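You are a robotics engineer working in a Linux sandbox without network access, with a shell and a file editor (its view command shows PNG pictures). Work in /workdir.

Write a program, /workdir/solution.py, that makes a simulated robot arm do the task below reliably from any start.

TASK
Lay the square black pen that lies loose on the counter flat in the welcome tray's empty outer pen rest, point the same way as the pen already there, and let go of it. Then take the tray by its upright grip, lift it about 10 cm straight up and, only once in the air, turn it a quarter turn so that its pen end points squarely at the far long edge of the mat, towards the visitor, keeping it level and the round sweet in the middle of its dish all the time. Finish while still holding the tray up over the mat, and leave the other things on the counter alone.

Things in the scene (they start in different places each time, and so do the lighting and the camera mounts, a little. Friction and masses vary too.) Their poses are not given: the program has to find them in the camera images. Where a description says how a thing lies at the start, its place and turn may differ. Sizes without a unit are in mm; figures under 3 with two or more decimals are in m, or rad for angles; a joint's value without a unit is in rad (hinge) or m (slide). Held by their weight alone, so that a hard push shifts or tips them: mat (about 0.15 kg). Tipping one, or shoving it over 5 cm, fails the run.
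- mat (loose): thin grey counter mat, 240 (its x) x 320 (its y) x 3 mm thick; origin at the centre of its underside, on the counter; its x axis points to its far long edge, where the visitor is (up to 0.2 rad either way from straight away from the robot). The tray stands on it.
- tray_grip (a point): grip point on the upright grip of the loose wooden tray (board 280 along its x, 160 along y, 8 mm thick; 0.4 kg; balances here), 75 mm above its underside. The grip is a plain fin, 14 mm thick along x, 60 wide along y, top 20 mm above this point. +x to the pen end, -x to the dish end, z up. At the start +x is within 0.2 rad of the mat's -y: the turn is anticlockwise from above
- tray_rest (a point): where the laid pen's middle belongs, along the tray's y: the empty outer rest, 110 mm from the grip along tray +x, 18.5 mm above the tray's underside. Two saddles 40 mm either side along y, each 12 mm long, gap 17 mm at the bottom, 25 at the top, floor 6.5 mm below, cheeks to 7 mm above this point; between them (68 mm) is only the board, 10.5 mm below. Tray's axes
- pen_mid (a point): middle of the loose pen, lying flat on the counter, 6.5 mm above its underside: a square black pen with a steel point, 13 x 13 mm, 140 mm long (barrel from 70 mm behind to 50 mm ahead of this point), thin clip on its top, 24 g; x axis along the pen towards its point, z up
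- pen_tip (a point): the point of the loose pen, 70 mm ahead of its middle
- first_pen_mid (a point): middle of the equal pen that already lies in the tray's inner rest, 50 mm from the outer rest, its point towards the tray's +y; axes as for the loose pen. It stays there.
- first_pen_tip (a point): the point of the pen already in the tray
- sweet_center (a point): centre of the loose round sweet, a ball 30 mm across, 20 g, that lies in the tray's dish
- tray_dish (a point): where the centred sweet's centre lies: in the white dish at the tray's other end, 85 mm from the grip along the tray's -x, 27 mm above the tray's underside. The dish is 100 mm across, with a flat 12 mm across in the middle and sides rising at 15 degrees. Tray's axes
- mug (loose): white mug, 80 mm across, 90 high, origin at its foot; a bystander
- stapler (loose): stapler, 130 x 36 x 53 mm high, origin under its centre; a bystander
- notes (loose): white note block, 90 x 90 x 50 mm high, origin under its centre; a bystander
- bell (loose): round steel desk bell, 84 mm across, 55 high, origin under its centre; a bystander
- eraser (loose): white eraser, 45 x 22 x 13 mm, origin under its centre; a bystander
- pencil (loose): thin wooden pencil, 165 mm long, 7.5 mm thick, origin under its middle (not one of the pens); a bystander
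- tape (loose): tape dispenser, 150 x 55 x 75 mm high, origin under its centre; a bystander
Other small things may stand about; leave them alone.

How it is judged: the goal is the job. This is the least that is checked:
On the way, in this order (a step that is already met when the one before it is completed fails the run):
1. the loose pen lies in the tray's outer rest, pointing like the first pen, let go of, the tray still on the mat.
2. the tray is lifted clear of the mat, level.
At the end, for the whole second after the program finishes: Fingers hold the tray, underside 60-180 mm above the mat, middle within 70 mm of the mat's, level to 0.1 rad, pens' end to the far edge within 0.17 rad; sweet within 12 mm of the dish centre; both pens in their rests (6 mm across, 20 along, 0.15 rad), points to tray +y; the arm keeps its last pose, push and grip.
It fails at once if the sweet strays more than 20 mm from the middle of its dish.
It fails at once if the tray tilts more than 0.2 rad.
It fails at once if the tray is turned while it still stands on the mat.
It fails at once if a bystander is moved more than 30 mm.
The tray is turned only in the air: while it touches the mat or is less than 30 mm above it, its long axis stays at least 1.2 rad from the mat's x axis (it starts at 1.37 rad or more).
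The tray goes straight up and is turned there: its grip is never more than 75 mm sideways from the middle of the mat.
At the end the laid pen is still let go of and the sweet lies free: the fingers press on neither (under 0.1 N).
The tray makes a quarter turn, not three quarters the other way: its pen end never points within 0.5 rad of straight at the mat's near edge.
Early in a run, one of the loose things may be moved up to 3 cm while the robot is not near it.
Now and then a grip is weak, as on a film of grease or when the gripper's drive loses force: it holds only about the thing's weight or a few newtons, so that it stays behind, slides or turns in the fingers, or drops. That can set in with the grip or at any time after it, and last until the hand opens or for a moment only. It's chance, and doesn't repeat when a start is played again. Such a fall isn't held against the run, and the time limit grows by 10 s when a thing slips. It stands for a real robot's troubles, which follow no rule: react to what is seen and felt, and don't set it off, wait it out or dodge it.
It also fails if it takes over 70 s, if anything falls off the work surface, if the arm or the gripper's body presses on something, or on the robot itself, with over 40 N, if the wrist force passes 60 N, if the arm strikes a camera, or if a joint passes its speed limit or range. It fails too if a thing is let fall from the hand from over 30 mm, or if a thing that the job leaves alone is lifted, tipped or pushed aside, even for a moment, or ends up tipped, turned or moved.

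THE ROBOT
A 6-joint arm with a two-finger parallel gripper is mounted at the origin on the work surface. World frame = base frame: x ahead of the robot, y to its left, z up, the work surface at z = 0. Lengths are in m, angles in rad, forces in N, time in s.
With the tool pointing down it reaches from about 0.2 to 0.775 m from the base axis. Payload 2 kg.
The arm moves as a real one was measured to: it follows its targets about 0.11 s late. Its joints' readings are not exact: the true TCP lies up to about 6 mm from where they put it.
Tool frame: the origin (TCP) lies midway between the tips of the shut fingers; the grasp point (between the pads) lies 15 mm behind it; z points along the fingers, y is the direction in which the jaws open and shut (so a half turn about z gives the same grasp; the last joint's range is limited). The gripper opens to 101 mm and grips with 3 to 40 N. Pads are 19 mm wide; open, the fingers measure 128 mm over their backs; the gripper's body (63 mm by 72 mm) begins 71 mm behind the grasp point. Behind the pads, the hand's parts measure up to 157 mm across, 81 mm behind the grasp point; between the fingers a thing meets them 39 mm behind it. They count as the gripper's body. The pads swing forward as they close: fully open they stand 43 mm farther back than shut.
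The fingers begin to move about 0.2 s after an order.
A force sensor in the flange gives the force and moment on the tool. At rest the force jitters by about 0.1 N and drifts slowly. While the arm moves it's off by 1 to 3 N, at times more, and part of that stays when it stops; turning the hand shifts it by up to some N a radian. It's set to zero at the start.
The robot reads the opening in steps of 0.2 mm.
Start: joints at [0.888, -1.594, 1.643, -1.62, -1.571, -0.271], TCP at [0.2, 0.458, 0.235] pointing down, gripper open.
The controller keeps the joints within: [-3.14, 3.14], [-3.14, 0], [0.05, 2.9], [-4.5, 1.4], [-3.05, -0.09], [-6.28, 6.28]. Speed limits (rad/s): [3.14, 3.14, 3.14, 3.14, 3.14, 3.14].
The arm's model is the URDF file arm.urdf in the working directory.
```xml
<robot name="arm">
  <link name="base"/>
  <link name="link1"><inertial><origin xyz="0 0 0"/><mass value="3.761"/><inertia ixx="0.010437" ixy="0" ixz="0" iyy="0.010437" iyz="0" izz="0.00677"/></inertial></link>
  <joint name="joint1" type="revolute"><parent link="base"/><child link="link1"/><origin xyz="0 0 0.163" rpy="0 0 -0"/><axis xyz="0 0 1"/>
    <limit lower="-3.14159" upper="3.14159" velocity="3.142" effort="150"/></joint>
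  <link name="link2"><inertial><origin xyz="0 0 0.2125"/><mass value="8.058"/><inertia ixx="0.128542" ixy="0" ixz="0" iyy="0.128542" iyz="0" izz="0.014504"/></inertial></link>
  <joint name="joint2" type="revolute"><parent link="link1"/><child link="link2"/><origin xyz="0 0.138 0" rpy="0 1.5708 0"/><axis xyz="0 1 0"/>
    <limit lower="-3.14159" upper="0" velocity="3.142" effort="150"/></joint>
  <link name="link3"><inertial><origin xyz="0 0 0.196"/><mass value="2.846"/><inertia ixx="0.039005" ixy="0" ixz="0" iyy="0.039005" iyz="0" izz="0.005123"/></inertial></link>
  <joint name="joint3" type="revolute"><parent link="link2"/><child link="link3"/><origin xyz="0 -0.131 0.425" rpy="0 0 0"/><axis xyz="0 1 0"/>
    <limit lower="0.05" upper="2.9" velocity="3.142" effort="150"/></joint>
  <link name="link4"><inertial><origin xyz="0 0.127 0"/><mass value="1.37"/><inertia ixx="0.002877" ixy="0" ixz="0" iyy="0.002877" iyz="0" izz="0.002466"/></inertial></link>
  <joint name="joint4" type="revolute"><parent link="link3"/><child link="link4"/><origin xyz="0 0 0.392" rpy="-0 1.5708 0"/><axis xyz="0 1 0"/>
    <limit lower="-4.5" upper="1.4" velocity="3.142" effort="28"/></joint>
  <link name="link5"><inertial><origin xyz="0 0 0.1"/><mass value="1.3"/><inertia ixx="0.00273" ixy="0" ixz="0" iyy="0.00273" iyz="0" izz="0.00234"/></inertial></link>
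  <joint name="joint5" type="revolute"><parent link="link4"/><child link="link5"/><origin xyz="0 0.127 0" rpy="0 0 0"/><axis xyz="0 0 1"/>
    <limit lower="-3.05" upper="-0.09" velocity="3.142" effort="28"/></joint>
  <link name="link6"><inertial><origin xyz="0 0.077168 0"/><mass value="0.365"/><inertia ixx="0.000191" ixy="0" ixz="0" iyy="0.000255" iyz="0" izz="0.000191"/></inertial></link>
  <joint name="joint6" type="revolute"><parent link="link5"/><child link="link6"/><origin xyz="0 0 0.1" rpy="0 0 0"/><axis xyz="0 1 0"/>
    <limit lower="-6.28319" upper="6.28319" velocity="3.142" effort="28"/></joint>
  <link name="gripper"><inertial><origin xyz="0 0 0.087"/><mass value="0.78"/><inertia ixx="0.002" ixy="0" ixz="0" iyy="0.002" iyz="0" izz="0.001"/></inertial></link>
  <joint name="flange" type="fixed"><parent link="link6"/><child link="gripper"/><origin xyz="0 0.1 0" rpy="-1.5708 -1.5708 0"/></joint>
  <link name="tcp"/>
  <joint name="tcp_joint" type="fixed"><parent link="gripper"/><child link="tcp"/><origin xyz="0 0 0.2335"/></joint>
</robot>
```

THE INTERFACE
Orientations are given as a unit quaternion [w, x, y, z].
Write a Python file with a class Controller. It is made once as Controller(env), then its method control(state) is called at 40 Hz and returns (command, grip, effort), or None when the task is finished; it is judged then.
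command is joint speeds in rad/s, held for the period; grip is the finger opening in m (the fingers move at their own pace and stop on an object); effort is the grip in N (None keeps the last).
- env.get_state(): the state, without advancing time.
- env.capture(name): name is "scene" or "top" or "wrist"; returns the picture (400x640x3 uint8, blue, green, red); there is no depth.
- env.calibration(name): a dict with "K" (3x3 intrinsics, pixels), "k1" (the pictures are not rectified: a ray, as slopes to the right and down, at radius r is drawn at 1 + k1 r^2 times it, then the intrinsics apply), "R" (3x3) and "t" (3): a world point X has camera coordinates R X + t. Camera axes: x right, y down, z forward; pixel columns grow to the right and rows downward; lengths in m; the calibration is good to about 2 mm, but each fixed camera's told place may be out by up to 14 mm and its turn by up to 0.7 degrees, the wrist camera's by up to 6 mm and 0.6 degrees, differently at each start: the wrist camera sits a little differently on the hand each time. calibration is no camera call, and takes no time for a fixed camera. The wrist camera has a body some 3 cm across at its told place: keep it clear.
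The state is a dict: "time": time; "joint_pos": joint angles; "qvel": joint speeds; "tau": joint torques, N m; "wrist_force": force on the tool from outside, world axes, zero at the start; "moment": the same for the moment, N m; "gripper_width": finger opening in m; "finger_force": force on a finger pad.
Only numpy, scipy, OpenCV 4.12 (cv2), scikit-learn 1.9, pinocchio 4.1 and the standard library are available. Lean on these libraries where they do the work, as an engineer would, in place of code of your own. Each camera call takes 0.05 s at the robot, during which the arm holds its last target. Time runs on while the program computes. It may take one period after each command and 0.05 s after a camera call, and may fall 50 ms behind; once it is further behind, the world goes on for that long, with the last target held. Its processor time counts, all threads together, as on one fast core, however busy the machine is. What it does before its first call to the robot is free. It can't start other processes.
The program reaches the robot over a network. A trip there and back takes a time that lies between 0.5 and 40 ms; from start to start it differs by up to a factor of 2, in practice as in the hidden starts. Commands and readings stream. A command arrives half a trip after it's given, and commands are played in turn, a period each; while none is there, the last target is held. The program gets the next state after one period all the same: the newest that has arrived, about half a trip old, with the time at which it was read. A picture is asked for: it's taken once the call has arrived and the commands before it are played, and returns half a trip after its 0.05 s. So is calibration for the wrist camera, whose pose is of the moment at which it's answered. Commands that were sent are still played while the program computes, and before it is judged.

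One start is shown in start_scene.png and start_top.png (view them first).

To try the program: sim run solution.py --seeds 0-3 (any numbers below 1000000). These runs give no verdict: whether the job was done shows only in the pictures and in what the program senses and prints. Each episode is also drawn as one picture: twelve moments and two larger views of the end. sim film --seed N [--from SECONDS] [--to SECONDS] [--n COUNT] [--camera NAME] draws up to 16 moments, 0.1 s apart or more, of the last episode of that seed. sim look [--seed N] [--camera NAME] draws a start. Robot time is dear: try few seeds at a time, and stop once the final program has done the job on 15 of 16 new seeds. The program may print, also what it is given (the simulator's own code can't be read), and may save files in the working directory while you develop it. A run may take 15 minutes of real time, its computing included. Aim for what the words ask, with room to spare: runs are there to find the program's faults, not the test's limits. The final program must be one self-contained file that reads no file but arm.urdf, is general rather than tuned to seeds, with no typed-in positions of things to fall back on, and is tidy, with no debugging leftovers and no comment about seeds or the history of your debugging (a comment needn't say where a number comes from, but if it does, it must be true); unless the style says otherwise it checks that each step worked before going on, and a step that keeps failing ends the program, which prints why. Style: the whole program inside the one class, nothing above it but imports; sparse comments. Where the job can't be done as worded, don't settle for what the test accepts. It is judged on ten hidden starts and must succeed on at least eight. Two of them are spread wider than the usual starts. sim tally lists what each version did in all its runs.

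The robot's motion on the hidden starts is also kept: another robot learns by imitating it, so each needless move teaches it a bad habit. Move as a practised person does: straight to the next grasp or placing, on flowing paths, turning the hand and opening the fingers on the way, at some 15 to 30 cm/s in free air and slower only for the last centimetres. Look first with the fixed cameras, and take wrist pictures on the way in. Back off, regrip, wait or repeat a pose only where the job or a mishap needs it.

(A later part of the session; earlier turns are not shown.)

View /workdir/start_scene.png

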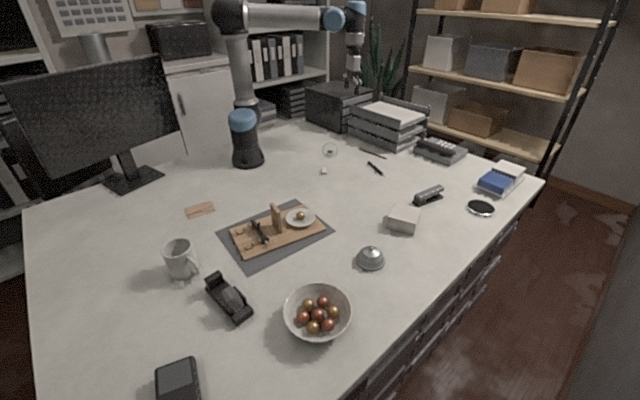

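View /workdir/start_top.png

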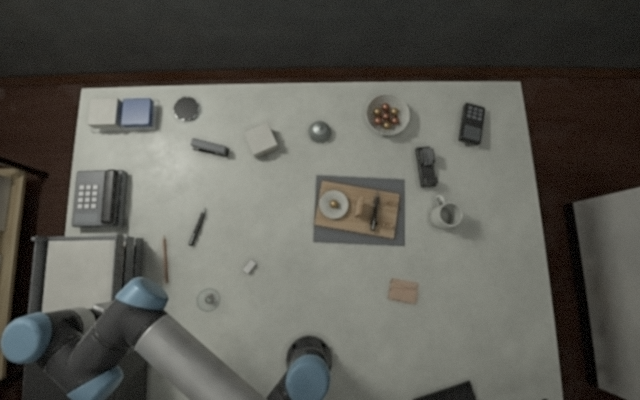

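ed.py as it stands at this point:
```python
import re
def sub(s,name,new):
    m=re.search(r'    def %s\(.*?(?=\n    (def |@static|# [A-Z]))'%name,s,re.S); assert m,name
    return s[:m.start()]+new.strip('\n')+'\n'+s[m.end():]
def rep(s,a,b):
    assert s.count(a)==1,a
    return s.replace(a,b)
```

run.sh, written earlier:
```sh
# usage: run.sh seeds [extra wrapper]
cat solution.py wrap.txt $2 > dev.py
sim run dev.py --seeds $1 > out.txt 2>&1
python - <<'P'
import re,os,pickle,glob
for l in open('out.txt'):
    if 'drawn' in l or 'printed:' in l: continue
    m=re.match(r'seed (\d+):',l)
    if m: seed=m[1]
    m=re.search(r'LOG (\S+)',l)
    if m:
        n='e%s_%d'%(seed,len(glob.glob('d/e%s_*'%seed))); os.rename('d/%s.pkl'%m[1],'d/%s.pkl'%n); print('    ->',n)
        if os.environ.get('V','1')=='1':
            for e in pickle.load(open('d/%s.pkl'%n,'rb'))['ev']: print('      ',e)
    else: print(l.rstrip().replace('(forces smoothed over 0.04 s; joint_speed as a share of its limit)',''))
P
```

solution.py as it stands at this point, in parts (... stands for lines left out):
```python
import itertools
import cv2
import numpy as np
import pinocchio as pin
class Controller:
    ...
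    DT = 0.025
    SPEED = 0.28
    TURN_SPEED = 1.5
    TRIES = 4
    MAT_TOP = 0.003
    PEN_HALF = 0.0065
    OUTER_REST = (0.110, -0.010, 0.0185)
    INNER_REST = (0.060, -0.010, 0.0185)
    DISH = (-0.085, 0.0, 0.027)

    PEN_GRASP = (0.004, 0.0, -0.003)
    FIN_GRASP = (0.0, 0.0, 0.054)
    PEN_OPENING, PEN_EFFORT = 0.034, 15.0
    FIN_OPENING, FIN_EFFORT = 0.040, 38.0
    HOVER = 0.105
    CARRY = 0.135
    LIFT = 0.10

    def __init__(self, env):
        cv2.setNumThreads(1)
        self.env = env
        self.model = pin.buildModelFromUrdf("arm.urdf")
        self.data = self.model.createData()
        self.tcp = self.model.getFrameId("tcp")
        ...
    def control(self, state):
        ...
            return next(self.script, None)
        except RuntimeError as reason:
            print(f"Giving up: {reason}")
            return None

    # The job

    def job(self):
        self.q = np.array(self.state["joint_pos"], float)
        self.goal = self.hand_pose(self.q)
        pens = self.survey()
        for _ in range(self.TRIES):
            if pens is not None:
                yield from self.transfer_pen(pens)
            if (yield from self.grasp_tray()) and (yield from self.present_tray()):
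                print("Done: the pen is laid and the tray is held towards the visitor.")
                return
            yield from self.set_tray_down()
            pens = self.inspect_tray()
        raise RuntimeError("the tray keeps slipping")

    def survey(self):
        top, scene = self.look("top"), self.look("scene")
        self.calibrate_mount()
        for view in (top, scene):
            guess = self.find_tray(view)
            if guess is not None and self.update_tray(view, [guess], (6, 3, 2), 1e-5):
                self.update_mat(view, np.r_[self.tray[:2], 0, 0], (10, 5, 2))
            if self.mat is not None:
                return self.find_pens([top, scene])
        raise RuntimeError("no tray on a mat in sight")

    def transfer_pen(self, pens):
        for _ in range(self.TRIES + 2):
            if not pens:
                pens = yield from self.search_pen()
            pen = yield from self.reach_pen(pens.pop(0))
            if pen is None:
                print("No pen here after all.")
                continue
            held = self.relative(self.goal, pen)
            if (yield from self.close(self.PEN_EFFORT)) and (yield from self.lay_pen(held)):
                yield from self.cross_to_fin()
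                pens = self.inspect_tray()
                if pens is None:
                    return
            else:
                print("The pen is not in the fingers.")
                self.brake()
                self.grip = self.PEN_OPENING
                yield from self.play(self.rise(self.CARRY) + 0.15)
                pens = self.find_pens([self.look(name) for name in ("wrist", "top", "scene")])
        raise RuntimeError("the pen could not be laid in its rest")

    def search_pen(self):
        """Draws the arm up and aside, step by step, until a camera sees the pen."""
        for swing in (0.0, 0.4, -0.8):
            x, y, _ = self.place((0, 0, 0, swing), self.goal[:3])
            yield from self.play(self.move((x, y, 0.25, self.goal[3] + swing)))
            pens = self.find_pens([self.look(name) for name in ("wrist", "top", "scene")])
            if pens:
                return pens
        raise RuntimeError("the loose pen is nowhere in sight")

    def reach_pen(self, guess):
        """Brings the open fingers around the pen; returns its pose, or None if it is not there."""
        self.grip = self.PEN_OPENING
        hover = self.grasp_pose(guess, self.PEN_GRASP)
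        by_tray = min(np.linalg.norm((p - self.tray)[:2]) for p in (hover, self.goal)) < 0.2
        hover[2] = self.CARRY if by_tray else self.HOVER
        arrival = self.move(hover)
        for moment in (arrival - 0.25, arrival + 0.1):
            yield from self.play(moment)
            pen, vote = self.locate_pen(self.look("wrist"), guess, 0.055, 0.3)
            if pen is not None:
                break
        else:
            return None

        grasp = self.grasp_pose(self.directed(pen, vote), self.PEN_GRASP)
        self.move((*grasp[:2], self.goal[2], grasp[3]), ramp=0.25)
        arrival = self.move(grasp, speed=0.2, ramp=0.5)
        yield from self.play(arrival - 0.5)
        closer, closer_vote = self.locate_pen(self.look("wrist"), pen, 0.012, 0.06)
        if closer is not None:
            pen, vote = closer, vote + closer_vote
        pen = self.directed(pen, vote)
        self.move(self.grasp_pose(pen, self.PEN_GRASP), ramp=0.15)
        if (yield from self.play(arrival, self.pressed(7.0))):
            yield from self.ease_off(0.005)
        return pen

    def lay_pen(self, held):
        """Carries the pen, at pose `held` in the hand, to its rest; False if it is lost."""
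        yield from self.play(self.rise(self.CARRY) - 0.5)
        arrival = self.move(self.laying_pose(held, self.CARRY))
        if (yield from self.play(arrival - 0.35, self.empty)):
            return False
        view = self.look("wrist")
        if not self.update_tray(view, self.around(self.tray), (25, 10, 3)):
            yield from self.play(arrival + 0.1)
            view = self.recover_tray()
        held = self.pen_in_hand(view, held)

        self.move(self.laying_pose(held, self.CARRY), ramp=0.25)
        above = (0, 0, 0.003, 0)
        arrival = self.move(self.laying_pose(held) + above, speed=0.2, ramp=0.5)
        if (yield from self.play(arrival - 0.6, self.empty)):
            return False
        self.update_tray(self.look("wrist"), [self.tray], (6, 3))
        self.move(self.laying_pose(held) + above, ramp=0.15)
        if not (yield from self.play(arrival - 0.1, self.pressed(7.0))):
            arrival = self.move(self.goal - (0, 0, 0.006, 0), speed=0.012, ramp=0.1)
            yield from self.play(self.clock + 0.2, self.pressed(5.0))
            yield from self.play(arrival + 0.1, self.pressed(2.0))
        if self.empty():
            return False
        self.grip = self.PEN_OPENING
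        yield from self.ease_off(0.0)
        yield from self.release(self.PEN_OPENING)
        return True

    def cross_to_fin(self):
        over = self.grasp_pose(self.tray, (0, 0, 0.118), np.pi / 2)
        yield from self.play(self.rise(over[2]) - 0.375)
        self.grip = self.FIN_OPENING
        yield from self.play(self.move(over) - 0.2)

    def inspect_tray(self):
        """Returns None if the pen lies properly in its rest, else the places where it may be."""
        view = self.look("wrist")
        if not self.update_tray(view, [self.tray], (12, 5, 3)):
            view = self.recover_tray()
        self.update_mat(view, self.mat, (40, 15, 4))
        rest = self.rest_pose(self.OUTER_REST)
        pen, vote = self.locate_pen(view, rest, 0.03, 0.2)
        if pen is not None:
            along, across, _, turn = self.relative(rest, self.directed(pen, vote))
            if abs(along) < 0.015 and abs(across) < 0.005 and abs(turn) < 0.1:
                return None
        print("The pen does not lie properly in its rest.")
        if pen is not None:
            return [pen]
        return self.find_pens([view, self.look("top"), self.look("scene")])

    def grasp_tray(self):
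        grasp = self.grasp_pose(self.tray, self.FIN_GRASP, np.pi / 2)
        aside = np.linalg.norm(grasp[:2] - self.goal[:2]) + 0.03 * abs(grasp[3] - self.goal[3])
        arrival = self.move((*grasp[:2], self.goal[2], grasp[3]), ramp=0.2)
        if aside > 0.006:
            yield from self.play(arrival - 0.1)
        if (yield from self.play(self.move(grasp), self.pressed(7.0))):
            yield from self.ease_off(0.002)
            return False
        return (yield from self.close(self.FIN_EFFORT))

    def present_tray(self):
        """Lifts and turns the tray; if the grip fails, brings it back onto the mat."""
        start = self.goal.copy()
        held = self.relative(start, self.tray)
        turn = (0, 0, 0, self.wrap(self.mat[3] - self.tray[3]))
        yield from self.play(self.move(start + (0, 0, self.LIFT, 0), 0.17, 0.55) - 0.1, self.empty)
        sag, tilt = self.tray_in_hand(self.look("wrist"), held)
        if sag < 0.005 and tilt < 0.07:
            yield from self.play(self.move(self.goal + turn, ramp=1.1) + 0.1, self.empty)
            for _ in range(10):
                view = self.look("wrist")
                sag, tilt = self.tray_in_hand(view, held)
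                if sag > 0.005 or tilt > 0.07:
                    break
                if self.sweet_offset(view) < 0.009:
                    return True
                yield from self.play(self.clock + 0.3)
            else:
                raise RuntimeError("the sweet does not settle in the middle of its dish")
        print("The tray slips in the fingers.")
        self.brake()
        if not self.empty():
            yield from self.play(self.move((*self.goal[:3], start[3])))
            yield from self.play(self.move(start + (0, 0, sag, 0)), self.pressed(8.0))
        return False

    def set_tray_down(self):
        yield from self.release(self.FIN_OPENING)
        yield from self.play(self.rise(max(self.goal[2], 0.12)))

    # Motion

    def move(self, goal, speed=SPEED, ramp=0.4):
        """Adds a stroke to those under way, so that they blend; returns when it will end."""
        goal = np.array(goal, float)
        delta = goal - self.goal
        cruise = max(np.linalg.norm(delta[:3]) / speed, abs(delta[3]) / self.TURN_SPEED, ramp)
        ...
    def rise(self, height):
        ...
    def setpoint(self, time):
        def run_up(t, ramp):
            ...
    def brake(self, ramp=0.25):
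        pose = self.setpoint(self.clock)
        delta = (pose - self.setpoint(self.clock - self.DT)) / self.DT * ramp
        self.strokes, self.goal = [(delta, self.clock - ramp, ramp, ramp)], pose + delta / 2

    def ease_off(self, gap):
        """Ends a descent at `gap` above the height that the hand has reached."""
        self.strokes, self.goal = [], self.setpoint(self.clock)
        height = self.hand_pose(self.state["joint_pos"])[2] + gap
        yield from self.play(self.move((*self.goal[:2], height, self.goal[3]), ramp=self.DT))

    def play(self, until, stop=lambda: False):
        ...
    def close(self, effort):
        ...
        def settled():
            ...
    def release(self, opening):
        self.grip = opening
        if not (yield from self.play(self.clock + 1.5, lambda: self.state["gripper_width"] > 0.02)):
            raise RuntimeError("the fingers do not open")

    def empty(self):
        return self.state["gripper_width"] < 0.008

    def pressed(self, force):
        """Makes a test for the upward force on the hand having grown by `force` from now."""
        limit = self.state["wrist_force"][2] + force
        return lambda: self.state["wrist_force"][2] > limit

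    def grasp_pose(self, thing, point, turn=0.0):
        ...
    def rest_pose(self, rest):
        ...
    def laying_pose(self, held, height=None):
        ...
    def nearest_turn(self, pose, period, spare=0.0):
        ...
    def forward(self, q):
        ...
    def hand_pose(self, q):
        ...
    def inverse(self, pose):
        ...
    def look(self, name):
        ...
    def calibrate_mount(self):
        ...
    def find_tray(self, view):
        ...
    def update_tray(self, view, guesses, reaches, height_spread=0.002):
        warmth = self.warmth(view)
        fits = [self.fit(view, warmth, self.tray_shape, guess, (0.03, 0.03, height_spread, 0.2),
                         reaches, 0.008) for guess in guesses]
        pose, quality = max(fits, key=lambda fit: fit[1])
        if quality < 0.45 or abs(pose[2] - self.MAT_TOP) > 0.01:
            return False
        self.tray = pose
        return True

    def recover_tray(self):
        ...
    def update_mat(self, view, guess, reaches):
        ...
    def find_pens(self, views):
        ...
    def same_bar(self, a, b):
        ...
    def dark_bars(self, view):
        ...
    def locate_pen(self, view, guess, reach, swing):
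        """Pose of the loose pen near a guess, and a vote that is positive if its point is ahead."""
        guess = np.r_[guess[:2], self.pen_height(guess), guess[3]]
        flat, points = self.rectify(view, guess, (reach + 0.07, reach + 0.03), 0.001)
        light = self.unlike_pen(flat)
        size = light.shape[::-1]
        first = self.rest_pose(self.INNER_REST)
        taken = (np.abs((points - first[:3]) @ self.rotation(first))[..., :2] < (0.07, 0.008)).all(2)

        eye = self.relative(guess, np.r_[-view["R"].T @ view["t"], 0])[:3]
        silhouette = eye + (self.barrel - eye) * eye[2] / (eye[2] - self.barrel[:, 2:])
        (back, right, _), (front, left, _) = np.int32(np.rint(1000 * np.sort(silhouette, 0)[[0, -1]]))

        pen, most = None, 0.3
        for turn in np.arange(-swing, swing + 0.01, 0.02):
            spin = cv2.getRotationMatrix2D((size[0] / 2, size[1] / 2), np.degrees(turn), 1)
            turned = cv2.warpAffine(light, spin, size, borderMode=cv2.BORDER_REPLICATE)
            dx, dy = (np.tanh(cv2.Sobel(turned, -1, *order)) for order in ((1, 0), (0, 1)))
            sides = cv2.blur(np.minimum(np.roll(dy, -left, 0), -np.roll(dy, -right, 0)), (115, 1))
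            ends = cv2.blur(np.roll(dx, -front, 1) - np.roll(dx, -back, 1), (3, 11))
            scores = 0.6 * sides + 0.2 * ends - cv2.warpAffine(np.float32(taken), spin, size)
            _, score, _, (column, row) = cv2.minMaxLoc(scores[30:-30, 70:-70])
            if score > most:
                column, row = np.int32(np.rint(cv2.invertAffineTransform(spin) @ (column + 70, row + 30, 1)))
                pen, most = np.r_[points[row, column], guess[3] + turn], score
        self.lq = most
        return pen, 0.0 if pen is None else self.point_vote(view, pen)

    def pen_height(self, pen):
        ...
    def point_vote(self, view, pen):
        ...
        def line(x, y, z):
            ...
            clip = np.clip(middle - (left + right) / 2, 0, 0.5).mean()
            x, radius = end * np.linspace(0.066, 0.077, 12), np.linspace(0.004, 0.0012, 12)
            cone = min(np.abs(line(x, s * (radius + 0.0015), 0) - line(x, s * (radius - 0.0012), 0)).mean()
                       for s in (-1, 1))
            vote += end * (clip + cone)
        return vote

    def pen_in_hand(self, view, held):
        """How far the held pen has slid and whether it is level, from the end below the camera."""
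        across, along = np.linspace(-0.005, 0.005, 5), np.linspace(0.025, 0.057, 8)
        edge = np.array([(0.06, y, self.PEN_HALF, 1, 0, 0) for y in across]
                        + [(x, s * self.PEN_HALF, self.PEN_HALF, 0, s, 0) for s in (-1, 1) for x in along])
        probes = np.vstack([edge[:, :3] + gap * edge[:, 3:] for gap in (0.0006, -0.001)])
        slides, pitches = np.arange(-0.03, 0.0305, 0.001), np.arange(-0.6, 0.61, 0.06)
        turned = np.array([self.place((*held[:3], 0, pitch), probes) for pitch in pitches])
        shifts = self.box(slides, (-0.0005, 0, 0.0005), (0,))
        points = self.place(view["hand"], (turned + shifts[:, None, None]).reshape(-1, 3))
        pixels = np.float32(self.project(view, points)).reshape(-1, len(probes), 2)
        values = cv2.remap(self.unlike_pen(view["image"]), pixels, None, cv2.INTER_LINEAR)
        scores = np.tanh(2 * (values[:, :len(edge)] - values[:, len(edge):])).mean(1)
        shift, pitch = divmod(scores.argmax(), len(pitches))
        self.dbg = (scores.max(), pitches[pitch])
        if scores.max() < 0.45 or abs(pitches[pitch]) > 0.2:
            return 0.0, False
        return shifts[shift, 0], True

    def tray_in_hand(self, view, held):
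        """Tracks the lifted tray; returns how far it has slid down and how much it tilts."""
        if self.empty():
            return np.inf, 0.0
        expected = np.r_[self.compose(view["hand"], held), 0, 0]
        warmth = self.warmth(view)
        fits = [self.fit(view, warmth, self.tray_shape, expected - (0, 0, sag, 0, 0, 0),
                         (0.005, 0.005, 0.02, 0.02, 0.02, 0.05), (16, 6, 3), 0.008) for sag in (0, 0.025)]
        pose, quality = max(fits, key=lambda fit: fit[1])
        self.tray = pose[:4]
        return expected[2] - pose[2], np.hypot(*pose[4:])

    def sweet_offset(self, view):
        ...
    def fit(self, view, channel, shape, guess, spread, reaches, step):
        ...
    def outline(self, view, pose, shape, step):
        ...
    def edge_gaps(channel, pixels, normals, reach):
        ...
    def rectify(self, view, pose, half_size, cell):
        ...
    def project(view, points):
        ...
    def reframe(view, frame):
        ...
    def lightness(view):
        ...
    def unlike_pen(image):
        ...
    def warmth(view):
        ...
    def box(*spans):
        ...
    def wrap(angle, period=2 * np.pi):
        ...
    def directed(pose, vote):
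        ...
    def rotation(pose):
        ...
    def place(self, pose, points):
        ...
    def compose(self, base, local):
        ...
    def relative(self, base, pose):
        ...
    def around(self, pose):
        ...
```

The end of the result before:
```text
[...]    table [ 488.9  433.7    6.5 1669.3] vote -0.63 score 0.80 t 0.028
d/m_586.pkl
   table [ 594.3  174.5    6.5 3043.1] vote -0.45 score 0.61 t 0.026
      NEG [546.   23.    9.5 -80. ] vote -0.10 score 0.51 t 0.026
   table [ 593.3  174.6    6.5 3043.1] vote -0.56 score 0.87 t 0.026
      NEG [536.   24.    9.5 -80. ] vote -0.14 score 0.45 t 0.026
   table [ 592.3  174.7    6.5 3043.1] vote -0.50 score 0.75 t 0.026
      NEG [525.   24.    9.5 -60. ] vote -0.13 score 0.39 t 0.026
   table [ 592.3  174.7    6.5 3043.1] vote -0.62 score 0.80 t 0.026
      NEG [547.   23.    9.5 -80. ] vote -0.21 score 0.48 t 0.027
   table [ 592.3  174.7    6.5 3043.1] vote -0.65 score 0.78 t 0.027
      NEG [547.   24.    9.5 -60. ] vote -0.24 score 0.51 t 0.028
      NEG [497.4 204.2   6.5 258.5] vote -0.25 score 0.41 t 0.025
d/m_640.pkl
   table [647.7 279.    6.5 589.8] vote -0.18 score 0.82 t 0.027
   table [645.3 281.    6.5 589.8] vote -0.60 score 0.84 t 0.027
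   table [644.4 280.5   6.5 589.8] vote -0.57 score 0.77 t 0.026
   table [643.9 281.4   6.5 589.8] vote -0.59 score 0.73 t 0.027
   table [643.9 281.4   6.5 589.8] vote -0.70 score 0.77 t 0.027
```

```bash
cd /workdir; python - <<'E'
from ed import *
s=open('solution.py').read()
s=rep(s,"""            ends = cv2.blur(np.roll(dx, -front, 1) - np.roll(dx, -back, 1), (3, 11))
            scores = 0.6 * sides + 0.2 * ends - cv2.warpAffine(np.float32(taken), spin, size)
""","""            ahead, behind = (cv2.blur(np.roll(dx, -end, 1), (3, 9)) for end in (front, back))
            ends = cv2.blur(np.minimum(*(cv2.dilate(end, np.ones((1, 3))) for end in (ahead, -behind))), (3, 1))
            scores = np.sqrt(np.maximum(sides, 0) * np.maximum(ends, 0))
            scores -= cv2.warpAffine(np.float32(taken), spin, size)
""")
s=sub(s,'pen_in_hand','''
    def pen_in_hand(self, view, held):
        """How far the held pen has slid along the hand, and whether it is seen to lie level."""
        top = self.PEN_HALF
        edge = np.array([(0.06 * s, y, top, s, 0, 0) for s in (-1, 1) for y in np.linspace(-0.005, 0.005, 6)]
                        + [(x, top * s, top, 0, s, 0) for s in (-1, 1) for x in (0.03, 0.04, 0.05)])
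        probes = np.vstack([edge[:, :3] + gap * edge[:, 3:] for gap in (0.001, -0.0015)])
        pitches = np.arange(-0.6, 0.61, 0.03)
        shifts = self.box(np.arange(-0.03, 0.0305, 0.001), (0,), (0,))
        turned = np.array([self.place((*held[:3], 0, pitch), probes) for pitch in pitches])
        points = self.place(view["hand"], (turned + shifts[:, None, None]).reshape(-1, 3))
        pixels = np.float32(self.project(view, points)).reshape(-1, len(probes), 2)
        values = cv2.remap(self.unlike_pen(view["image"]), pixels, None, cv2.INTER_LINEAR)
        outside, inside = np.split(values.reshape(len(shifts), len(pitches), -1), 2, axis=2)
        scores = np.tanh(3 * (outside - inside)).mean(2) - 0.3 * np.abs(pitches) - 5 * np.abs(shifts[:, :1])
        shift, pitch = np.unravel_index(scores.argmax(), scores.shape)
        self.dbg = (scores.max(), pitches[pitch])
        if scores.max() < 0.5:
            return 0.0, False
        return shifts[shift, 0], abs(pitches[pitch]) < 0.15
''')
open('solution.py','w').write(s)
E
OMP_NUM_THREADS=1 python t5.py e0_0 e1_0 e2_0 e3_0 | grep -v contact
```

```text
e0_0
   table [ 413.1  257.1    6.5 2926. ] vote -0.21 score 0.75 t 0.035
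   table [ 411.2  257.5    6.5 2886. ] vote -0.59 score 0.68 t 0.036
   laid [ 511.8 -294.5   21.9 6177.7] vote 0.58 score 0.56 t 0.016
     rest [ 509.8 -294.3   21.9 6177.7]
   NEG empty None vote 0.00 score 0.30 t 0.032
   NEG [ 412.3  258.3    6.5 2886. ] vote -0.69 score 0.76 t 0.033
   hand (np.float64(0.0030000000000000304), np.True_) [0.9, 0.0] 0.01
   hand (np.float64(0.0030000000000000304), np.True_) [0.96, 0.0] 0.012
   hand (0.0, False) [0.12, -0.27] 0.011
e1_0
   table [ 420.9  365.3    6.5 1356.6] vote -0.66 score 0.31 t 0.035
   table [ 416.8  362.4    6.5 1276.6] vote -0.53 score 0.50 t 0.034
   table [ 417.2  363.4    6.5 1296.6] vote -0.57 score 0.61 t 0.033
   laid [ 441.   -69.8   21.7 6401.7] vote 0.52 score 0.73 t 0.015
     rest [ 440.7  -67.8   21.7 6421.7]
   NEG empty None vote 0.00 score 0.30 t 0.031
   NEG [445.1 -73.4   9.5 198.5] vote 0.07 score 0.49 t 0.034
   hand (np.float64(0.0020000000000000295), np.True_) [0.96, 0.03] 0.01
   hand (np.float64(0.0020000000000000295), np.True_) [0.94, 0.03] 0.012
   hand (0.0, False) [0.21, 0.0] 0.012
e2_0
   table [614.5 327.7   6.5 118.5] vote -0.49 score 0.74 t 0.034
   table [613.4 328.6   6.5 118.5] vote -0.52 score 0.64 t 0.034
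   laid [ 498.  -147.9   22.7 5948.4] vote 0.61 score 0.75 t 0.016
     rest [ 500.2 -150.8   22.7 5948.4]
   NEG empty None vote 0.00 score 0.30 t 0.034
   hand (np.float64(0.0030000000000000304), np.True_) [0.89, 0.03] 0.008
   hand (np.float64(0.0030000000000000304), np.True_) [0.95, 0.03] 0.008
   hand (0.0, False) [0.27, -0.03] 0.008
e3_0
   table [ 479.7  380.6    6.5 3023.1] vote -0.73 score 0.69 t 0.034
   table [ 478.8  381.7    6.5 3003.1] vote -0.93 score 0.58 t 0.034
   laid [ 495.  -259.6   21.5 6176.7] vote 0.70 score 0.70 t 0.016
     rest [ 493.  -259.4   21.5 6176.7]
   NEG empty [ 480.3 -218.8   21.5 6196.7] vote -0.04 score 0.35 t 0.034
   NEG [ 480.   380.3    6.5 3043.1] vote -0.31 score 0.72 t 0.034
   NEG [ 188.4  681.4    6.5 3144.5] vote -0.04 score 0.33 t 0.032
   hand (np.float64(0.0020000000000000295), np.True_) [0.77, 0.0] 0.008
   hand (np.float64(0.0020000000000000295), np.True_) [0.96, 0.0] 0.008
   hand (0.0, False) [0.03, -0.03] 0.008
d/m_460.pkl
   table [ 471.7  315.2    6.5 1885. ] vote -0.72 score 0.61 t 0.035
   table [ 469.5  315.6    6.5 1865. ] vote -0.58 score 0.70 t 0.034
      NEG [ 673.5  369.1    6.5 1512.3] vote 0.01 score 0.32 t 0.035
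   table [ 470.7  314.9    6.5 1865. ] vote -0.61 score 0.76 t 0.033
      NEG [ 689.4  366.8    6.5 1532.3] vote 1.14 score 0.45 t 0.033
   table [ 469.8  314.6    6.5 1865. ] vote -0.58 score 0.74 t 0.033
   table [ 469.8  314.6    6.5 1865. ] vote -0.64 score 0.79 t 0.034
d/m_481.pkl
   table [ 489.9  433.8    6.5 1669.3] vote -0.54 score 0.71 t 0.035
   table [ 488.9  433.7    6.5 1669.3] vote -0.57 score 0.71 t 0.034
   table [ 488.9  433.7    6.5 1669.3] vote -0.52 score 0.77 t 0.033
   table [ 488.9  433.7    6.5 1669.3] vote -0.58 score 0.80 t 0.034
   table [ 488.9  433.7    6.5 1669.3] vote -0.63 score 0.80 t 0.037
d/m_586.pkl
   table None vote 0.00 score 0.30 t 0.034
   table [ 593.3  174.6    6.5 3043.1] vote -0.56 score 0.82 t 0.034
   table [ 592.3  174.7    6.5 3043.1] vote -0.50 score 0.71 t 0.035
   table [ 592.3  174.7    6.5 3043.1] vote -0.62 score 0.71 t 0.035
   table [ 592.3  174.7    6.5 3043.1] vote -0.65 score 0.68 t 0.036
d/m_640.pkl
   table [647.7 279.    6.5 589.8] vote -0.18 score 0.81 t 0.035
   table [645.3 281.    6.5 589.8] vote -0.60 score 0.82 t 0.035
   table [644.4 280.5   6.5 589.8] vote -0.57 score 0.77 t 0.035
   table [643.9 281.4   6.5 589.8] vote -0.59 score 0.74 t 0.036
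   table [643.9 281.4   6.5 589.8] vote -0.70 score 0.77 t 0.036
```

```bash
cd /workdir; python - <<'E'
from ed import *
s=open('solution.py').read()
s=rep(s,"pen, most = None, 0.3","pen, most = None, 0.4")
s=rep(s,"0.034, 15.0","0.034, 12.0")
s=sub(s,'job','''
    def job(self):
        self.q = np.array(self.state["joint_pos"], float)
        self.goal = self.hand_pose(self.q)
        pens = self.survey()
        for _ in range(self.TRIES):
            if pens is not None:
                yield from self.transfer_pen(pens)
            if (yield from self.grasp_tray()) and (yield from self.present_tray()):
                print("Done: the pen is laid and the tray is held towards the visitor.")
                return
            print("The tray is not held firmly.")
            yield from self.release(self.FIN_OPENING)
            yield from self.play(self.rise(max(self.goal[2], self.OVER_FIN)))
            pens = yield from self.inspect_tray()
        raise RuntimeError("the tray keeps slipping")
''')
s=sub(s,'transfer_pen','''
    def transfer_pen(self, pens):
        for _ in range(self.TRIES):
            if not pens:
                pens = yield from self.search_pen()
            pen = yield from self.reach_pen(pens.pop(0))
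            if pen is None:
                print("No pen here after all.")
                continue
            held = self.relative(self.goal, pen)
            if (yield from self.close(self.PEN_EFFORT)) and (yield from self.lay_pen(held)):
                yield from self.cross_to_fin()
                pens = yield from self.inspect_tray()
                if pens is None:
                    return
            else:
                print("The pen is not in the fingers.")
                pens = yield from self.look_for_lost_pen(pen)
        raise RuntimeError("the pen could not be laid in its rest")

    def look_for_lost_pen(self, last):
        self.grip = self.PEN_OPENING
        yield from self.play(self.brake() + 0.1)
        pen, _ = self.locate_pen(self.look("wrist"), last, 0.04, 0.3)
        if pen is not None:
            return [pen]
        yield from self.play(self.rise(self.CARRY))
        return self.find_pens([self.look(name) for name in self.CAMERAS])
''')
s=s.replace('for name in ("wrist", "top", "scene")','for name in self.CAMERAS')
s=rep(s,"    TRIES = 4\n",'    TRIES = 5\n    CAMERAS = ("wrist", "top", "scene")\n')
s=rep(s,"    LIFT = 0.10\n","    OVER_FIN = 0.121\n    LIFT = 0.10\n")
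s=rep(s,'''        hover[2] = self.CARRY if by_tray else self.HOVER
        arrival = self.move(hover)
''','''        hover[2] = self.CARRY if by_tray else self.HOVER
        if np.linalg.norm((hover - self.goal)[:2]) < 0.03:
            arrival = self.move((*hover[:2], max(self.goal[2], guess[2] + 0.04), hover[3]), ramp=0.2)
        else:
            if self.goal[2] < hover[2] - 0.02:
                yield from self.play(self.rise(hover[2]) - 0.45)
            arrival = self.move(hover)
''')
s=rep(s,"for moment in (arrival - 0.25, arrival + 0.1):","for moment in (arrival - 0.2, arrival + 0.1):")
s=sub(s,'lay_pen','''
    def lay_pen(self, held):
        """Carries the pen, at pose `held` in the hand, to its rest; False if it is lost."""
        yield from self.play(self.rise(self.CARRY) - 0.5, self.empty)
        if self.empty():
            return False
        arrival = self.move(self.laying_pose(held, self.CARRY))
        for moment in (arrival - 0.35, arrival + 0.1):
            if (yield from self.play(moment, self.empty)):
                return False
            view = self.look("wrist")
            seen = self.update_tray(view, self.around(self.tray), (25, 10, 3))
            slide, level = self.pen_in_hand(view, held)
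            if seen and level:
                break
        if not seen:
            self.recover_tray()

        self.move(self.laying_pose(held + slide, self.CARRY), ramp=0.25)
        above = (0, 0, 0.003, 0)
        if level:
            arrival = self.move(self.laying_pose(held + slide) + above, speed=0.2, ramp=0.5)
            if (yield from self.play(arrival - 0.6, self.empty)):
                return False
            view = self.look("wrist")
            self.update_tray(view, [self.tray], (6, 3), 1e-4)
            slide, _ = self.pen_in_hand(view, held)
            self.move(self.laying_pose(held + slide) + above, ramp=0.2)
        else:
            print("The pen has turned in the fingers; a light grip lets the rest level it.")
            self.effort = 4.0
            arrival = self.move(self.laying_pose(held + slide) + above, speed=0.06, ramp=0.3)
        yield from self.touch_down(arrival)
        if self.empty():
            return False
        yield from self.release(self.PEN_OPENING)
        return True

    def touch_down(self, arrival):
        if not (yield from self.play(arrival - 0.15, self.pressed(10.0))):
            arrival = self.move(self.goal - (0, 0, 0.006, 0), speed=0.01, ramp=0.1)
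            if not (yield from self.play(self.clock + 0.25, self.pressed(4.0))):
                yield from self.play(arrival + 0.1, self.pressed(2.0))
        self.ease_off(0.0003)
''')
s=rep(s,"over = self.grasp_pose(self.tray, (0, 0, 0.118), np.pi / 2)","over = self.grasp_pose(self.tray, (0, 0, self.OVER_FIN - self.MAT_TOP), np.pi / 2)")
s=sub(s,'inspect_tray','''
    def inspect_tray(self):
        """Returns None if the pen lies properly in its rest, else the places where it may be."""
        for delay in (0.0, 0.3):
            yield from self.play(self.clock + delay)
            view = self.look("wrist")
            if not self.update_tray(view, [self.tray], (12, 5, 3)):
                view = self.recover_tray()
            rest = self.rest_pose(self.OUTER_REST)
            pen, vote = self.locate_pen(view, rest, 0.04, 0.2)
            if pen is not None:
                break
        else:
            print("The pen is not in its rest.")
            return self.find_pens([view, self.look("top"), self.look("scene")])
        self.update_mat(view, self.mat, (40, 15, 4))
        along, across, _, turn = self.relative(rest, self.directed(pen, vote + 0.1))
        if abs(along) < 0.015 and abs(across) < 0.005 and abs(turn) < 0.11:
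            return None
        print("The pen lies askew in its rest.")
        return [pen]
''')
s=rep(s,"            yield from self.ease_off(0.002)\n","            self.ease_off(0.002)\n")
s=rep(s,"            yield from self.ease_off(0.005)\n","            self.ease_off(0.005)\n")
s=rep(s,"        yield from self.play(self.move((*self.goal[:2], height, self.goal[3]), ramp=self.DT))","        self.move((*self.goal[:2], height, self.goal[3]), ramp=self.DT)")
s=sub(s,'present_tray','''
    def present_tray(self):
        """Lifts and turns the tray; if the grip fails, brings it back onto the mat."""
        start = self.goal.copy()
        held = self.relative(start, self.tray)
        turn = (0, 0, 0, self.wrap(self.mat[3] - self.tray[3]))
        weak = self.weakening()
        failed = yield from self.play(self.move(start + (0, 0, self.LIFT, 0), 0.17, 0.55) - 0.15, weak)
        sag, tilt = self.tray_in_hand(self.look("wrist"), held)
        if not failed and sag < 0.004 and tilt < 0.07:
            failed = yield from self.play(self.move(self.goal + turn, ramp=1.0) + 0.1, weak)
            for _ in range(12):
                view, earlier = self.look("wrist"), sag
                sag, tilt = self.tray_in_hand(view, held)
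                if failed or sag > 0.025 or tilt > 0.07:
                    break
                if sag - earlier < 0.0015 and self.sweet_offset(view) < 0.009:
                    return True
                failed = yield from self.play(self.clock + 0.3, weak)
        self.brake()
        if not self.empty():
            if abs(self.goal[3] - start[3]) > 0.01:
                yield from self.play(self.move((*self.goal[:3], start[3]), ramp=0.6) - 0.4, self.empty)
                sag, _ = self.tray_in_hand(self.look("wrist"), held)
        if self.empty():
            yield from self.play(self.brake())
        else:
            arrival = self.move(start + (0, 0, min(sag, 0.04) + 0.001, 0), 0.17)
            if (yield from self.play(arrival, self.pressed(15.0))):
                self.ease_off(0.0)
        return False
''')
s=rep(s,"        self.brake()\n        if not self.empty():\n            if abs(self.goal[3] - start[3]) > 0.01:\n                yield from self.play(self.move((*self.goal[:3], start[3]), ramp=0.6) - 0.4, self.empty)\n                sag, _ = self.tray_in_hand(self.look(\"wrist\"), held)\n",
"        self.brake()\n        if not self.empty() and abs(self.goal[3] - start[3]) > 0.01:\n            yield from self.play(self.move((*self.goal[:3], start[3]), ramp=0.6) - 0.4, self.empty)\n            sag, _ = self.tray_in_hand(self.look(\"wrist\"), held)\n")
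s=rep(s,"                self.ease_off(0.0)\n        return False","                self.ease_off(0.0)\n        self.tray = self.compose(self.goal, held)\n        self.tray[2] = self.MAT_TOP\n        return False")
s=rep(s,"pose + delta / 2\n","pose + delta / 2\n        return self.clock + ramp\n")
s=rep(s,"    def pressed(",'''    def weakening(self):
        """Makes a test for the fingers having lost half of their present force."""
        limit = self.state["finger_force"] / 2
        forces = []

        def weak():
            forces.append(self.state["finger_force"])
            return max(forces[-2:]) < limit or self.empty()

        return weak

    def pressed(''')
s=rep(s,'''            return 0.0, False
        return shifts[shift, 0], abs(pitches[pitch]) < 0.15''','''            return np.zeros(4), False
        # Beyond this limit the fingers would not fit between the saddles.
        slide = np.clip(shifts[shift], -0.015, 0.015)
        return np.r_[slide, 0], abs(pitches[pitch]) < 0.15''')
s=rep(s,"        pose, quality = max(fits, key=lambda fit: fit[1])\n        self.tray = pose[:4]","        pose, _ = max(fits, key=lambda fit: fit[1])\n        self.tray = pose[:4]")
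open('solution.py','w').write(s)
w=open('wrap.txt').read()
w=rep(w,"None if r is None else r*1e3,'q %.2f'%s.mq); return r\n    def sweet","r[0]*1e3,r[1],np.round(getattr(s,'dbg',0),2).tolist()); return r\n    def sweet")
w=rep(w,"        if r is None:\n","""        if len(s.log)>3 and s.grip==0 and s.log[-3][0]['finger_force']>3 and st['finger_force']<.7*s.log[-3][0]['finger_force']: s.say('FORCE DROP %.1f'%st['finger_force'])
        if r is None:
""")
open('wrap.txt','w').write(w)
E
bash run.sh 2-9 | cut -c1-130
```

```text
seed 2: ran (14.28 s, 0.07 s of it while the program computed)
  peaks : {'wrist_N': 15.1, 'joint_speed': 0.64}
    Done: the pen is laid and the tray is held towards the visitor.
    -> e2_1
       0.00 tray True [ 555.9  -45.3    3.  4373.2] q 0.89
       0.00 mat [ 554.2  -48.     0.  -163.9] q 1.00
       0.00 cands [606.  321.    6.5  78.5] [ 627.    90.     6.5 2906. ] [ 678.  -399.     6.5 2906. ]
       2.05 pen [614.5 327.7   6.5 118.5] vote -0.55 q 0.75
       2.62 pen [612.3 329.4   6.5 118.5] vote -0.64 q 0.69
       4.38 FORCE DROP 3.7
       4.41 FORCE DROP 2.6
       4.43 FORCE DROP 2.2
       5.83 tray True [ 545.7  -50.2    4.2 4377.8] q 0.79
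       5.83 held [    4.      0.      3.  -3141.6] [2. 0. 0. 0.] True [0.85, -0.03]
       6.36 tray True [ 544.9  -49.4    4.2 4372.5] q 0.62
       6.36 held [    4.      0.      3.  -3141.6] [2. 0. 0. 0.] True [0.95, -0.03]
       8.23 tray True [ 546.1  -48.3    4.  4372.1] q 0.85
       8.23 pen [ 501.8 -149.4   22.5 5942.9] vote 0.59 q 0.76
       8.23 mat [ 543.6  -53.     0.  -164.6] q 0.69
       10.61 inhand [ 1.  10.6] [ 546.2  -48.    96.1 4373.6] q 0.81
       12.93 inhand [ 1.2 11.6] [ 545.3  -47.9  102.4 -164.5] q 0.81
       12.93 sweet 2.9
seed 3: ran (14.58 s, 0.05 s of it while the program computed)
  peaks : {'wrist_N': 8.15, 'joint_speed': 0.47}
    Done: the pen is laid and the tray is held towards the visitor.
    -> e3_1
       0.00 tray True [ 514.7 -157.7    3.  4616.5] q 0.91
       0.00 mat [ 522.9 -155.7    0.    33.1] q 1.00
       0.00 cands [ 474.   372.     6.5 3063.1] [432.  486.    6.5 235.6] [ 174.   519.     6.5 1413.7]
       1.52 pen [ 479.7  380.6    6.5 3043.1] vote -0.41 q 0.64
       2.10 pen [ 478.8  381.7    6.5 3003.1] vote -0.97 q 0.60
       5.83 tray True [ 514.7 -151.1    3.  4605.6] q 0.80
       5.83 held [-4. -0.  3.  0.] [1. 0. 0. 0.] True [0.68, 0.0]
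       6.35 tray True [ 514.6 -150.9    3.  4605.7] q 0.53
       6.35 held [-4. -0.  3.  0.] [1. 0. 0. 0.] True [0.96, 0.0]
       8.56 tray True [ 514.9 -150.9    3.1 4605.8] q 0.80
       8.56 pen [ 492.2 -259.1   21.6 6176.6] vote 0.68 q 0.76
       8.56 mat [ 522.7 -149.9    0.    25.2] q 0.61
       10.93 inhand [0.3 4.5] [  515.   -151.1    95.8 -1678.3] q 0.75
       13.23 inhand [0.4 4.7] [ 514.7 -150.4  102.2   23.7] q 0.79
       13.23 sweet 5.9
seed 4: ran (15.02 s, 0.07 s of it while the program computed)
  peaks : {'wrist_N': 7.03, 'joint_speed': 0.47}
    Done: the pen is laid and the tray is held towards the visitor.
    -> e4_0
       0.00 tray True [ 526.  -124.9    3.  4405.2] q 0.93
       0.00 mat [ 526.5 -120.9   -0.  -176.9] q 0.87
       0.00 cands [ 480.   432.     6.5 1649.3] [ 456.  -261.     6.5 2827.4] [345.  495.    6.5 235.6]
       1.54 pen None vote 0.00 q 0.40
       1.89 pen [ 488.9  433.7    6.5 1669.3] vote -0.62 q 0.79
       2.47 pen [ 487.8  434.6    6.5 1669.3] vote -0.64 q 0.73
       6.25 tray True [ 539.2 -133.2    3.3 4416.4] q 0.73
       6.25 held [    4.      0.      3.  -3141.6] [0. 0. 0. 0.] True [0.81, 0.0]
       6.78 tray True [ 538.6 -133.9    3.2 4417.8] q 0.54
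       6.78 held [    4.      0.      3.  -3141.6] [0. 0. 0. 0.] True [0.95, 0.03]
       9.00 tray True [ 539.8 -133.1    3.2 4415.5] q 0.81
       9.00 pen [ 498.5 -237.6   21.7 5946.3] vote 0.41 q 0.58
       9.00 mat [ 538.5 -131.     0.  -168.4] q 0.67
       11.38 inhand [ 0.7 15.2] [ 539.5 -133.9   95.7 4417.4] q 0.80
       13.68 inhand [ 0.6 12.8] [ 540.2 -132.9  102.2 -167. ] q 0.81
       13.68 sweet 3.4
seed 5: ran (14.85 s, 0.07 s of it while the program computed)
  peaks : {'wrist_N': 5.34, 'joint_speed': 0.55}
    Done: the pen is laid and the tray is held towards the visitor.
    -> e5_0
       0.00 tray True [ 557.4 -116.4    3.  4439.7] q 0.90
       0.00 mat [ 566.7 -118.1   -0.   -96. ] q 0.94
       0.00 cands [639.  276.    6.5 549.8] [ 516.  -261.     6.5 2906. ] [ 621.  -213.     6.5 1256.6]
       2.19 pen [645.3 281.    6.5 589.8] vote -0.53 q 0.82
       2.77 pen [643.9 281.3   6.5 589.8] vote -0.58 q 0.79
       6.02 tray True [ 562.4 -121.2    3.5 4447.2] q 0.77
       6.02 held [    4.      0.      3.  -3141.6] [0. 0. 0. 0.] True [0.97, 0.0]
       6.54 tray True [ 561.7 -121.     3.5 4447.6] q 0.60
       6.54 held [    4.      0.      3.  -3141.6] [0. 0. 0. 0.] True [0.94, 0.0]
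       8.80 tray True [ 562.5 -121.2    3.4 4447.8] q 0.81
       8.80 pen [ 523.9 -225.7   21.9 6018.6] vote 0.57 q 0.73
       8.80 mat [ 571.8 -120.1    0.   -84.5] q 0.67
       11.18 inhand [0.7 9. ] [ 562.6 -121.6   95.8 4449.9] q 0.78
       13.50 inhand [ 0.7 12.6] [ 562.2 -120.7  102.3  -84.8] q 0.79
       13.50 sweet 3.4
seed 6: ran (14.73 s, 0.05 s of it while the program computed)
  peaks : {'wrist_N': 4.47, 'joint_speed': 0.47}
    Done: the pen is laid and the tray is held towards the visitor.
    -> e6_0
       0.00 tray True [ 533.1 -130.5    3.  4604.7] q 0.93
       0.00 mat [ 523.8 -132.5   -0.   -42.4] q 1.00
       0.00 cands [ 588.   171.     6.5 3063.1] [576.   15.    6.5   0. ]
       2.17 pen [ 593.3  174.6    6.5 3043.1] vote -0.50 q 0.82
       2.75 pen [ 592.3  174.7    6.5 3043.1] vote -0.59 q 0.69
       3.92 FORCE DROP 6.8
       5.67 tray True [ 537.9 -129.9    3.1 4590.2] q 0.84
       5.67 held [-4.  0.  3.  0.] [1. 0. 0. 0.] True [0.84, 0.03]
       6.20 tray True [ 537.7 -129.9    3.1 4589.6] q 0.62
       6.20 held [-4.  0.  3.  0.] [1. 0. 0. 0.] True [0.84, 0.03]
       8.76 tray True [ 538.  -129.7    3.2 4589.8] q 0.83
       8.76 pen [ 513.6 -237.5   21.7 6180.6] vote 0.47 q 0.54
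       8.76 mat [ 528.7 -132.1    0.   -53.7] q 0.80
       11.13 inhand [0.5 7.2] [  538.1  -129.5    95.9 -1693.8] q 0.81
       13.38 inhand [0.4 7.3] [ 537.6 -129.2  102.5  -53.9] q 0.80
       13.38 sweet 5.3
seed 7: ran (18.66 s)
  peaks : {'wrist_N': 6.71, 'joint_speed': 0.45}
    The tray is not held firmly.
    Done: the pen is laid and the tray is held towards the visitor.
    -> e7_0
       0.00 tray True [ 615.6  -65.2    3.  4737.5] q 0.87
       0.00 mat [ 619.3  -71.9   -0.  -103.2] q 1.00
       0.00 cands [ 459.   309.     6.5 1885. ] [ 675.   375.     6.5 1492.3] [ 378.   459.     6.5 3063.1] [ 192.   543.     6.5 
       1.52 pen None vote 0.00 q 0.40
       1.88 pen [ 470.7  314.9    6.5 1865. ] vote -0.57 q 0.78
       2.45 pen [ 469.8  314.6    6.5 1865. ] vote -0.65 q 0.80
       5.67 tray True [ 620.   -67.7    3.7 4732. ] q 0.74
       5.67 held [    4.     -0.      3.  -3141.6] [1. 0. 0. 0.] True [0.95, 0.03]
       6.20 tray True [ 619.4  -67.3    3.7 4732.1] q 0.57
       6.20 held [    4.     -0.      3.  -3141.6] [1. 0. 0. 0.] True [0.94, 0.03]
       8.41 tray True [ 620.2  -67.3    3.7 4732. ] q 0.80
       8.41 pen [ 613.4 -178.5   22.2 6302.8] vote 0.63 q 0.83
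       8.41 mat [ 622.9  -75.3    0.  -108.2] q 0.54
       10.78 inhand [ 6.6 17.4] [  620.4   -67.4    90.3 -1549.5] q 0.82
       12.78 tray True [ 620.3  -67.8    4.  4735.1] q 0.81
       12.78 pen [ 613.8 -178.9   22.5 6305.9] vote 0.57 q 0.85
       12.78 mat [ 623.3  -74.7    0.  -103.7] q 0.46
       15.16 inhand [ 0.9 16.6] [  620.    -67.7    96.2 -1548.6] q 0.81
       17.31 inhand [ 0.9 13.3] [ 620.   -68.   102.7 -103.6] q 0.80
       17.31 sweet 3.7
seed 8: ran (14.52 s, 0.07 s of it while the program computed)
  peaks : {'wrist_N': 8.05, 'joint_speed': 0.5}
    Done: the pen is laid and the tray is held towards the visitor.
    -> e8_0
       0.00 tray True [ 563.2 -139.8    3.  4776.5] q 0.94
       0.00 mat [ 555.8 -138.2   -0.   110.3] q 1.00
       0.00 cands [ 498.   336.     6.5 2513.3] [ 669.   333.     6.5 1335.2]
       1.67 pen [ 512.   346.8    6.5 2473.3] vote -0.20 q 0.47
       2.24 pen [ 509.8  347.3    6.5 2473.3] vote -0.57 q 0.81
       5.79 tray True [ 564.  -136.1    3.6 4775.4] q 0.82
       5.79 held [    4.     -0.      3.  -3141.6] [0. 0. 0. 0.] True [0.9, 0.0]
       6.32 tray True [ 563.3 -137.5    3.6 4779.6] q 0.56
       6.32 held [    4.     -0.      3.  -3141.6] [1. 0. 0. 0.] True [0.97, 0.03]
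       8.55 tray True [ 564.1 -134.2    3.6 4776.3] q 0.86
       8.55 pen [ 561.2 -246.6   22.1 6327. ] vote 0.56 q 0.72
       8.55 mat [ 557.  -132.8    0.   108.9] q 0.65
       10.93 inhand [0.8 9. ] [  564.   -134.2    95.8 -1507.3] q 0.82
       13.18 inhand [0.8 9.6] [ 563.6 -134.   102.3  107.7] q 0.79
       13.18 sweet 3.3
seed 9: ran (14.36 s, 0.05 s of it while the program computed)
  peaks : {'wrist_N': 7.54, 'joint_speed': 0.44}
    Done: the pen is laid and the tray is held towards the visitor.
    -> e9_0
       0.00 tray True [ 510.5  -48.     3.  4983.6] q 0.93
       0.00 mat [507.3 -56.5  -0.  104.5] q 0.99
       0.00 cands [ 603.   330.     6.5 2042. ] [357.  474.    6.5 157.1]
       1.98 pen [ 612.4  333.6    6.5 2022. ] vote 0.45 q 0.44
       2.56 pen [ 609.2  333.2    6.5 2042. ] vote 0.58 q 0.74
       5.76 tray True [ 500.9  -58.1    2.5 4986.3] q 0.73
       5.76 held [-4.  0.  3.  0.] [1. 0. 0. 0.] True [0.8, 0.03]
       6.28 tray True [ 499.8  -57.     2.5 4990.8] q 0.46
       6.28 held [-4.  0.  3.  0.] [1. 0. 0. 0.] True [0.95, 0.03]
       8.48 tray True [ 500.5  -56.5    2.6 4991.2] q 0.77
       8.48 pen [ 520.5 -166.2   21.1 6562. ] vote 0.65 q 0.59
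       8.48 mat [498.  -65.8   0.  109.2] q 0.64
       10.86 inhand [-0.1 13.7] [  500.3   -56.7    95.8 -1289.9] q 0.79
       13.01 inhand [-0.  11.4] [500.6 -56.2 102.2 110.4] q 0.79
       13.01 sweet 5.3
8 run
```

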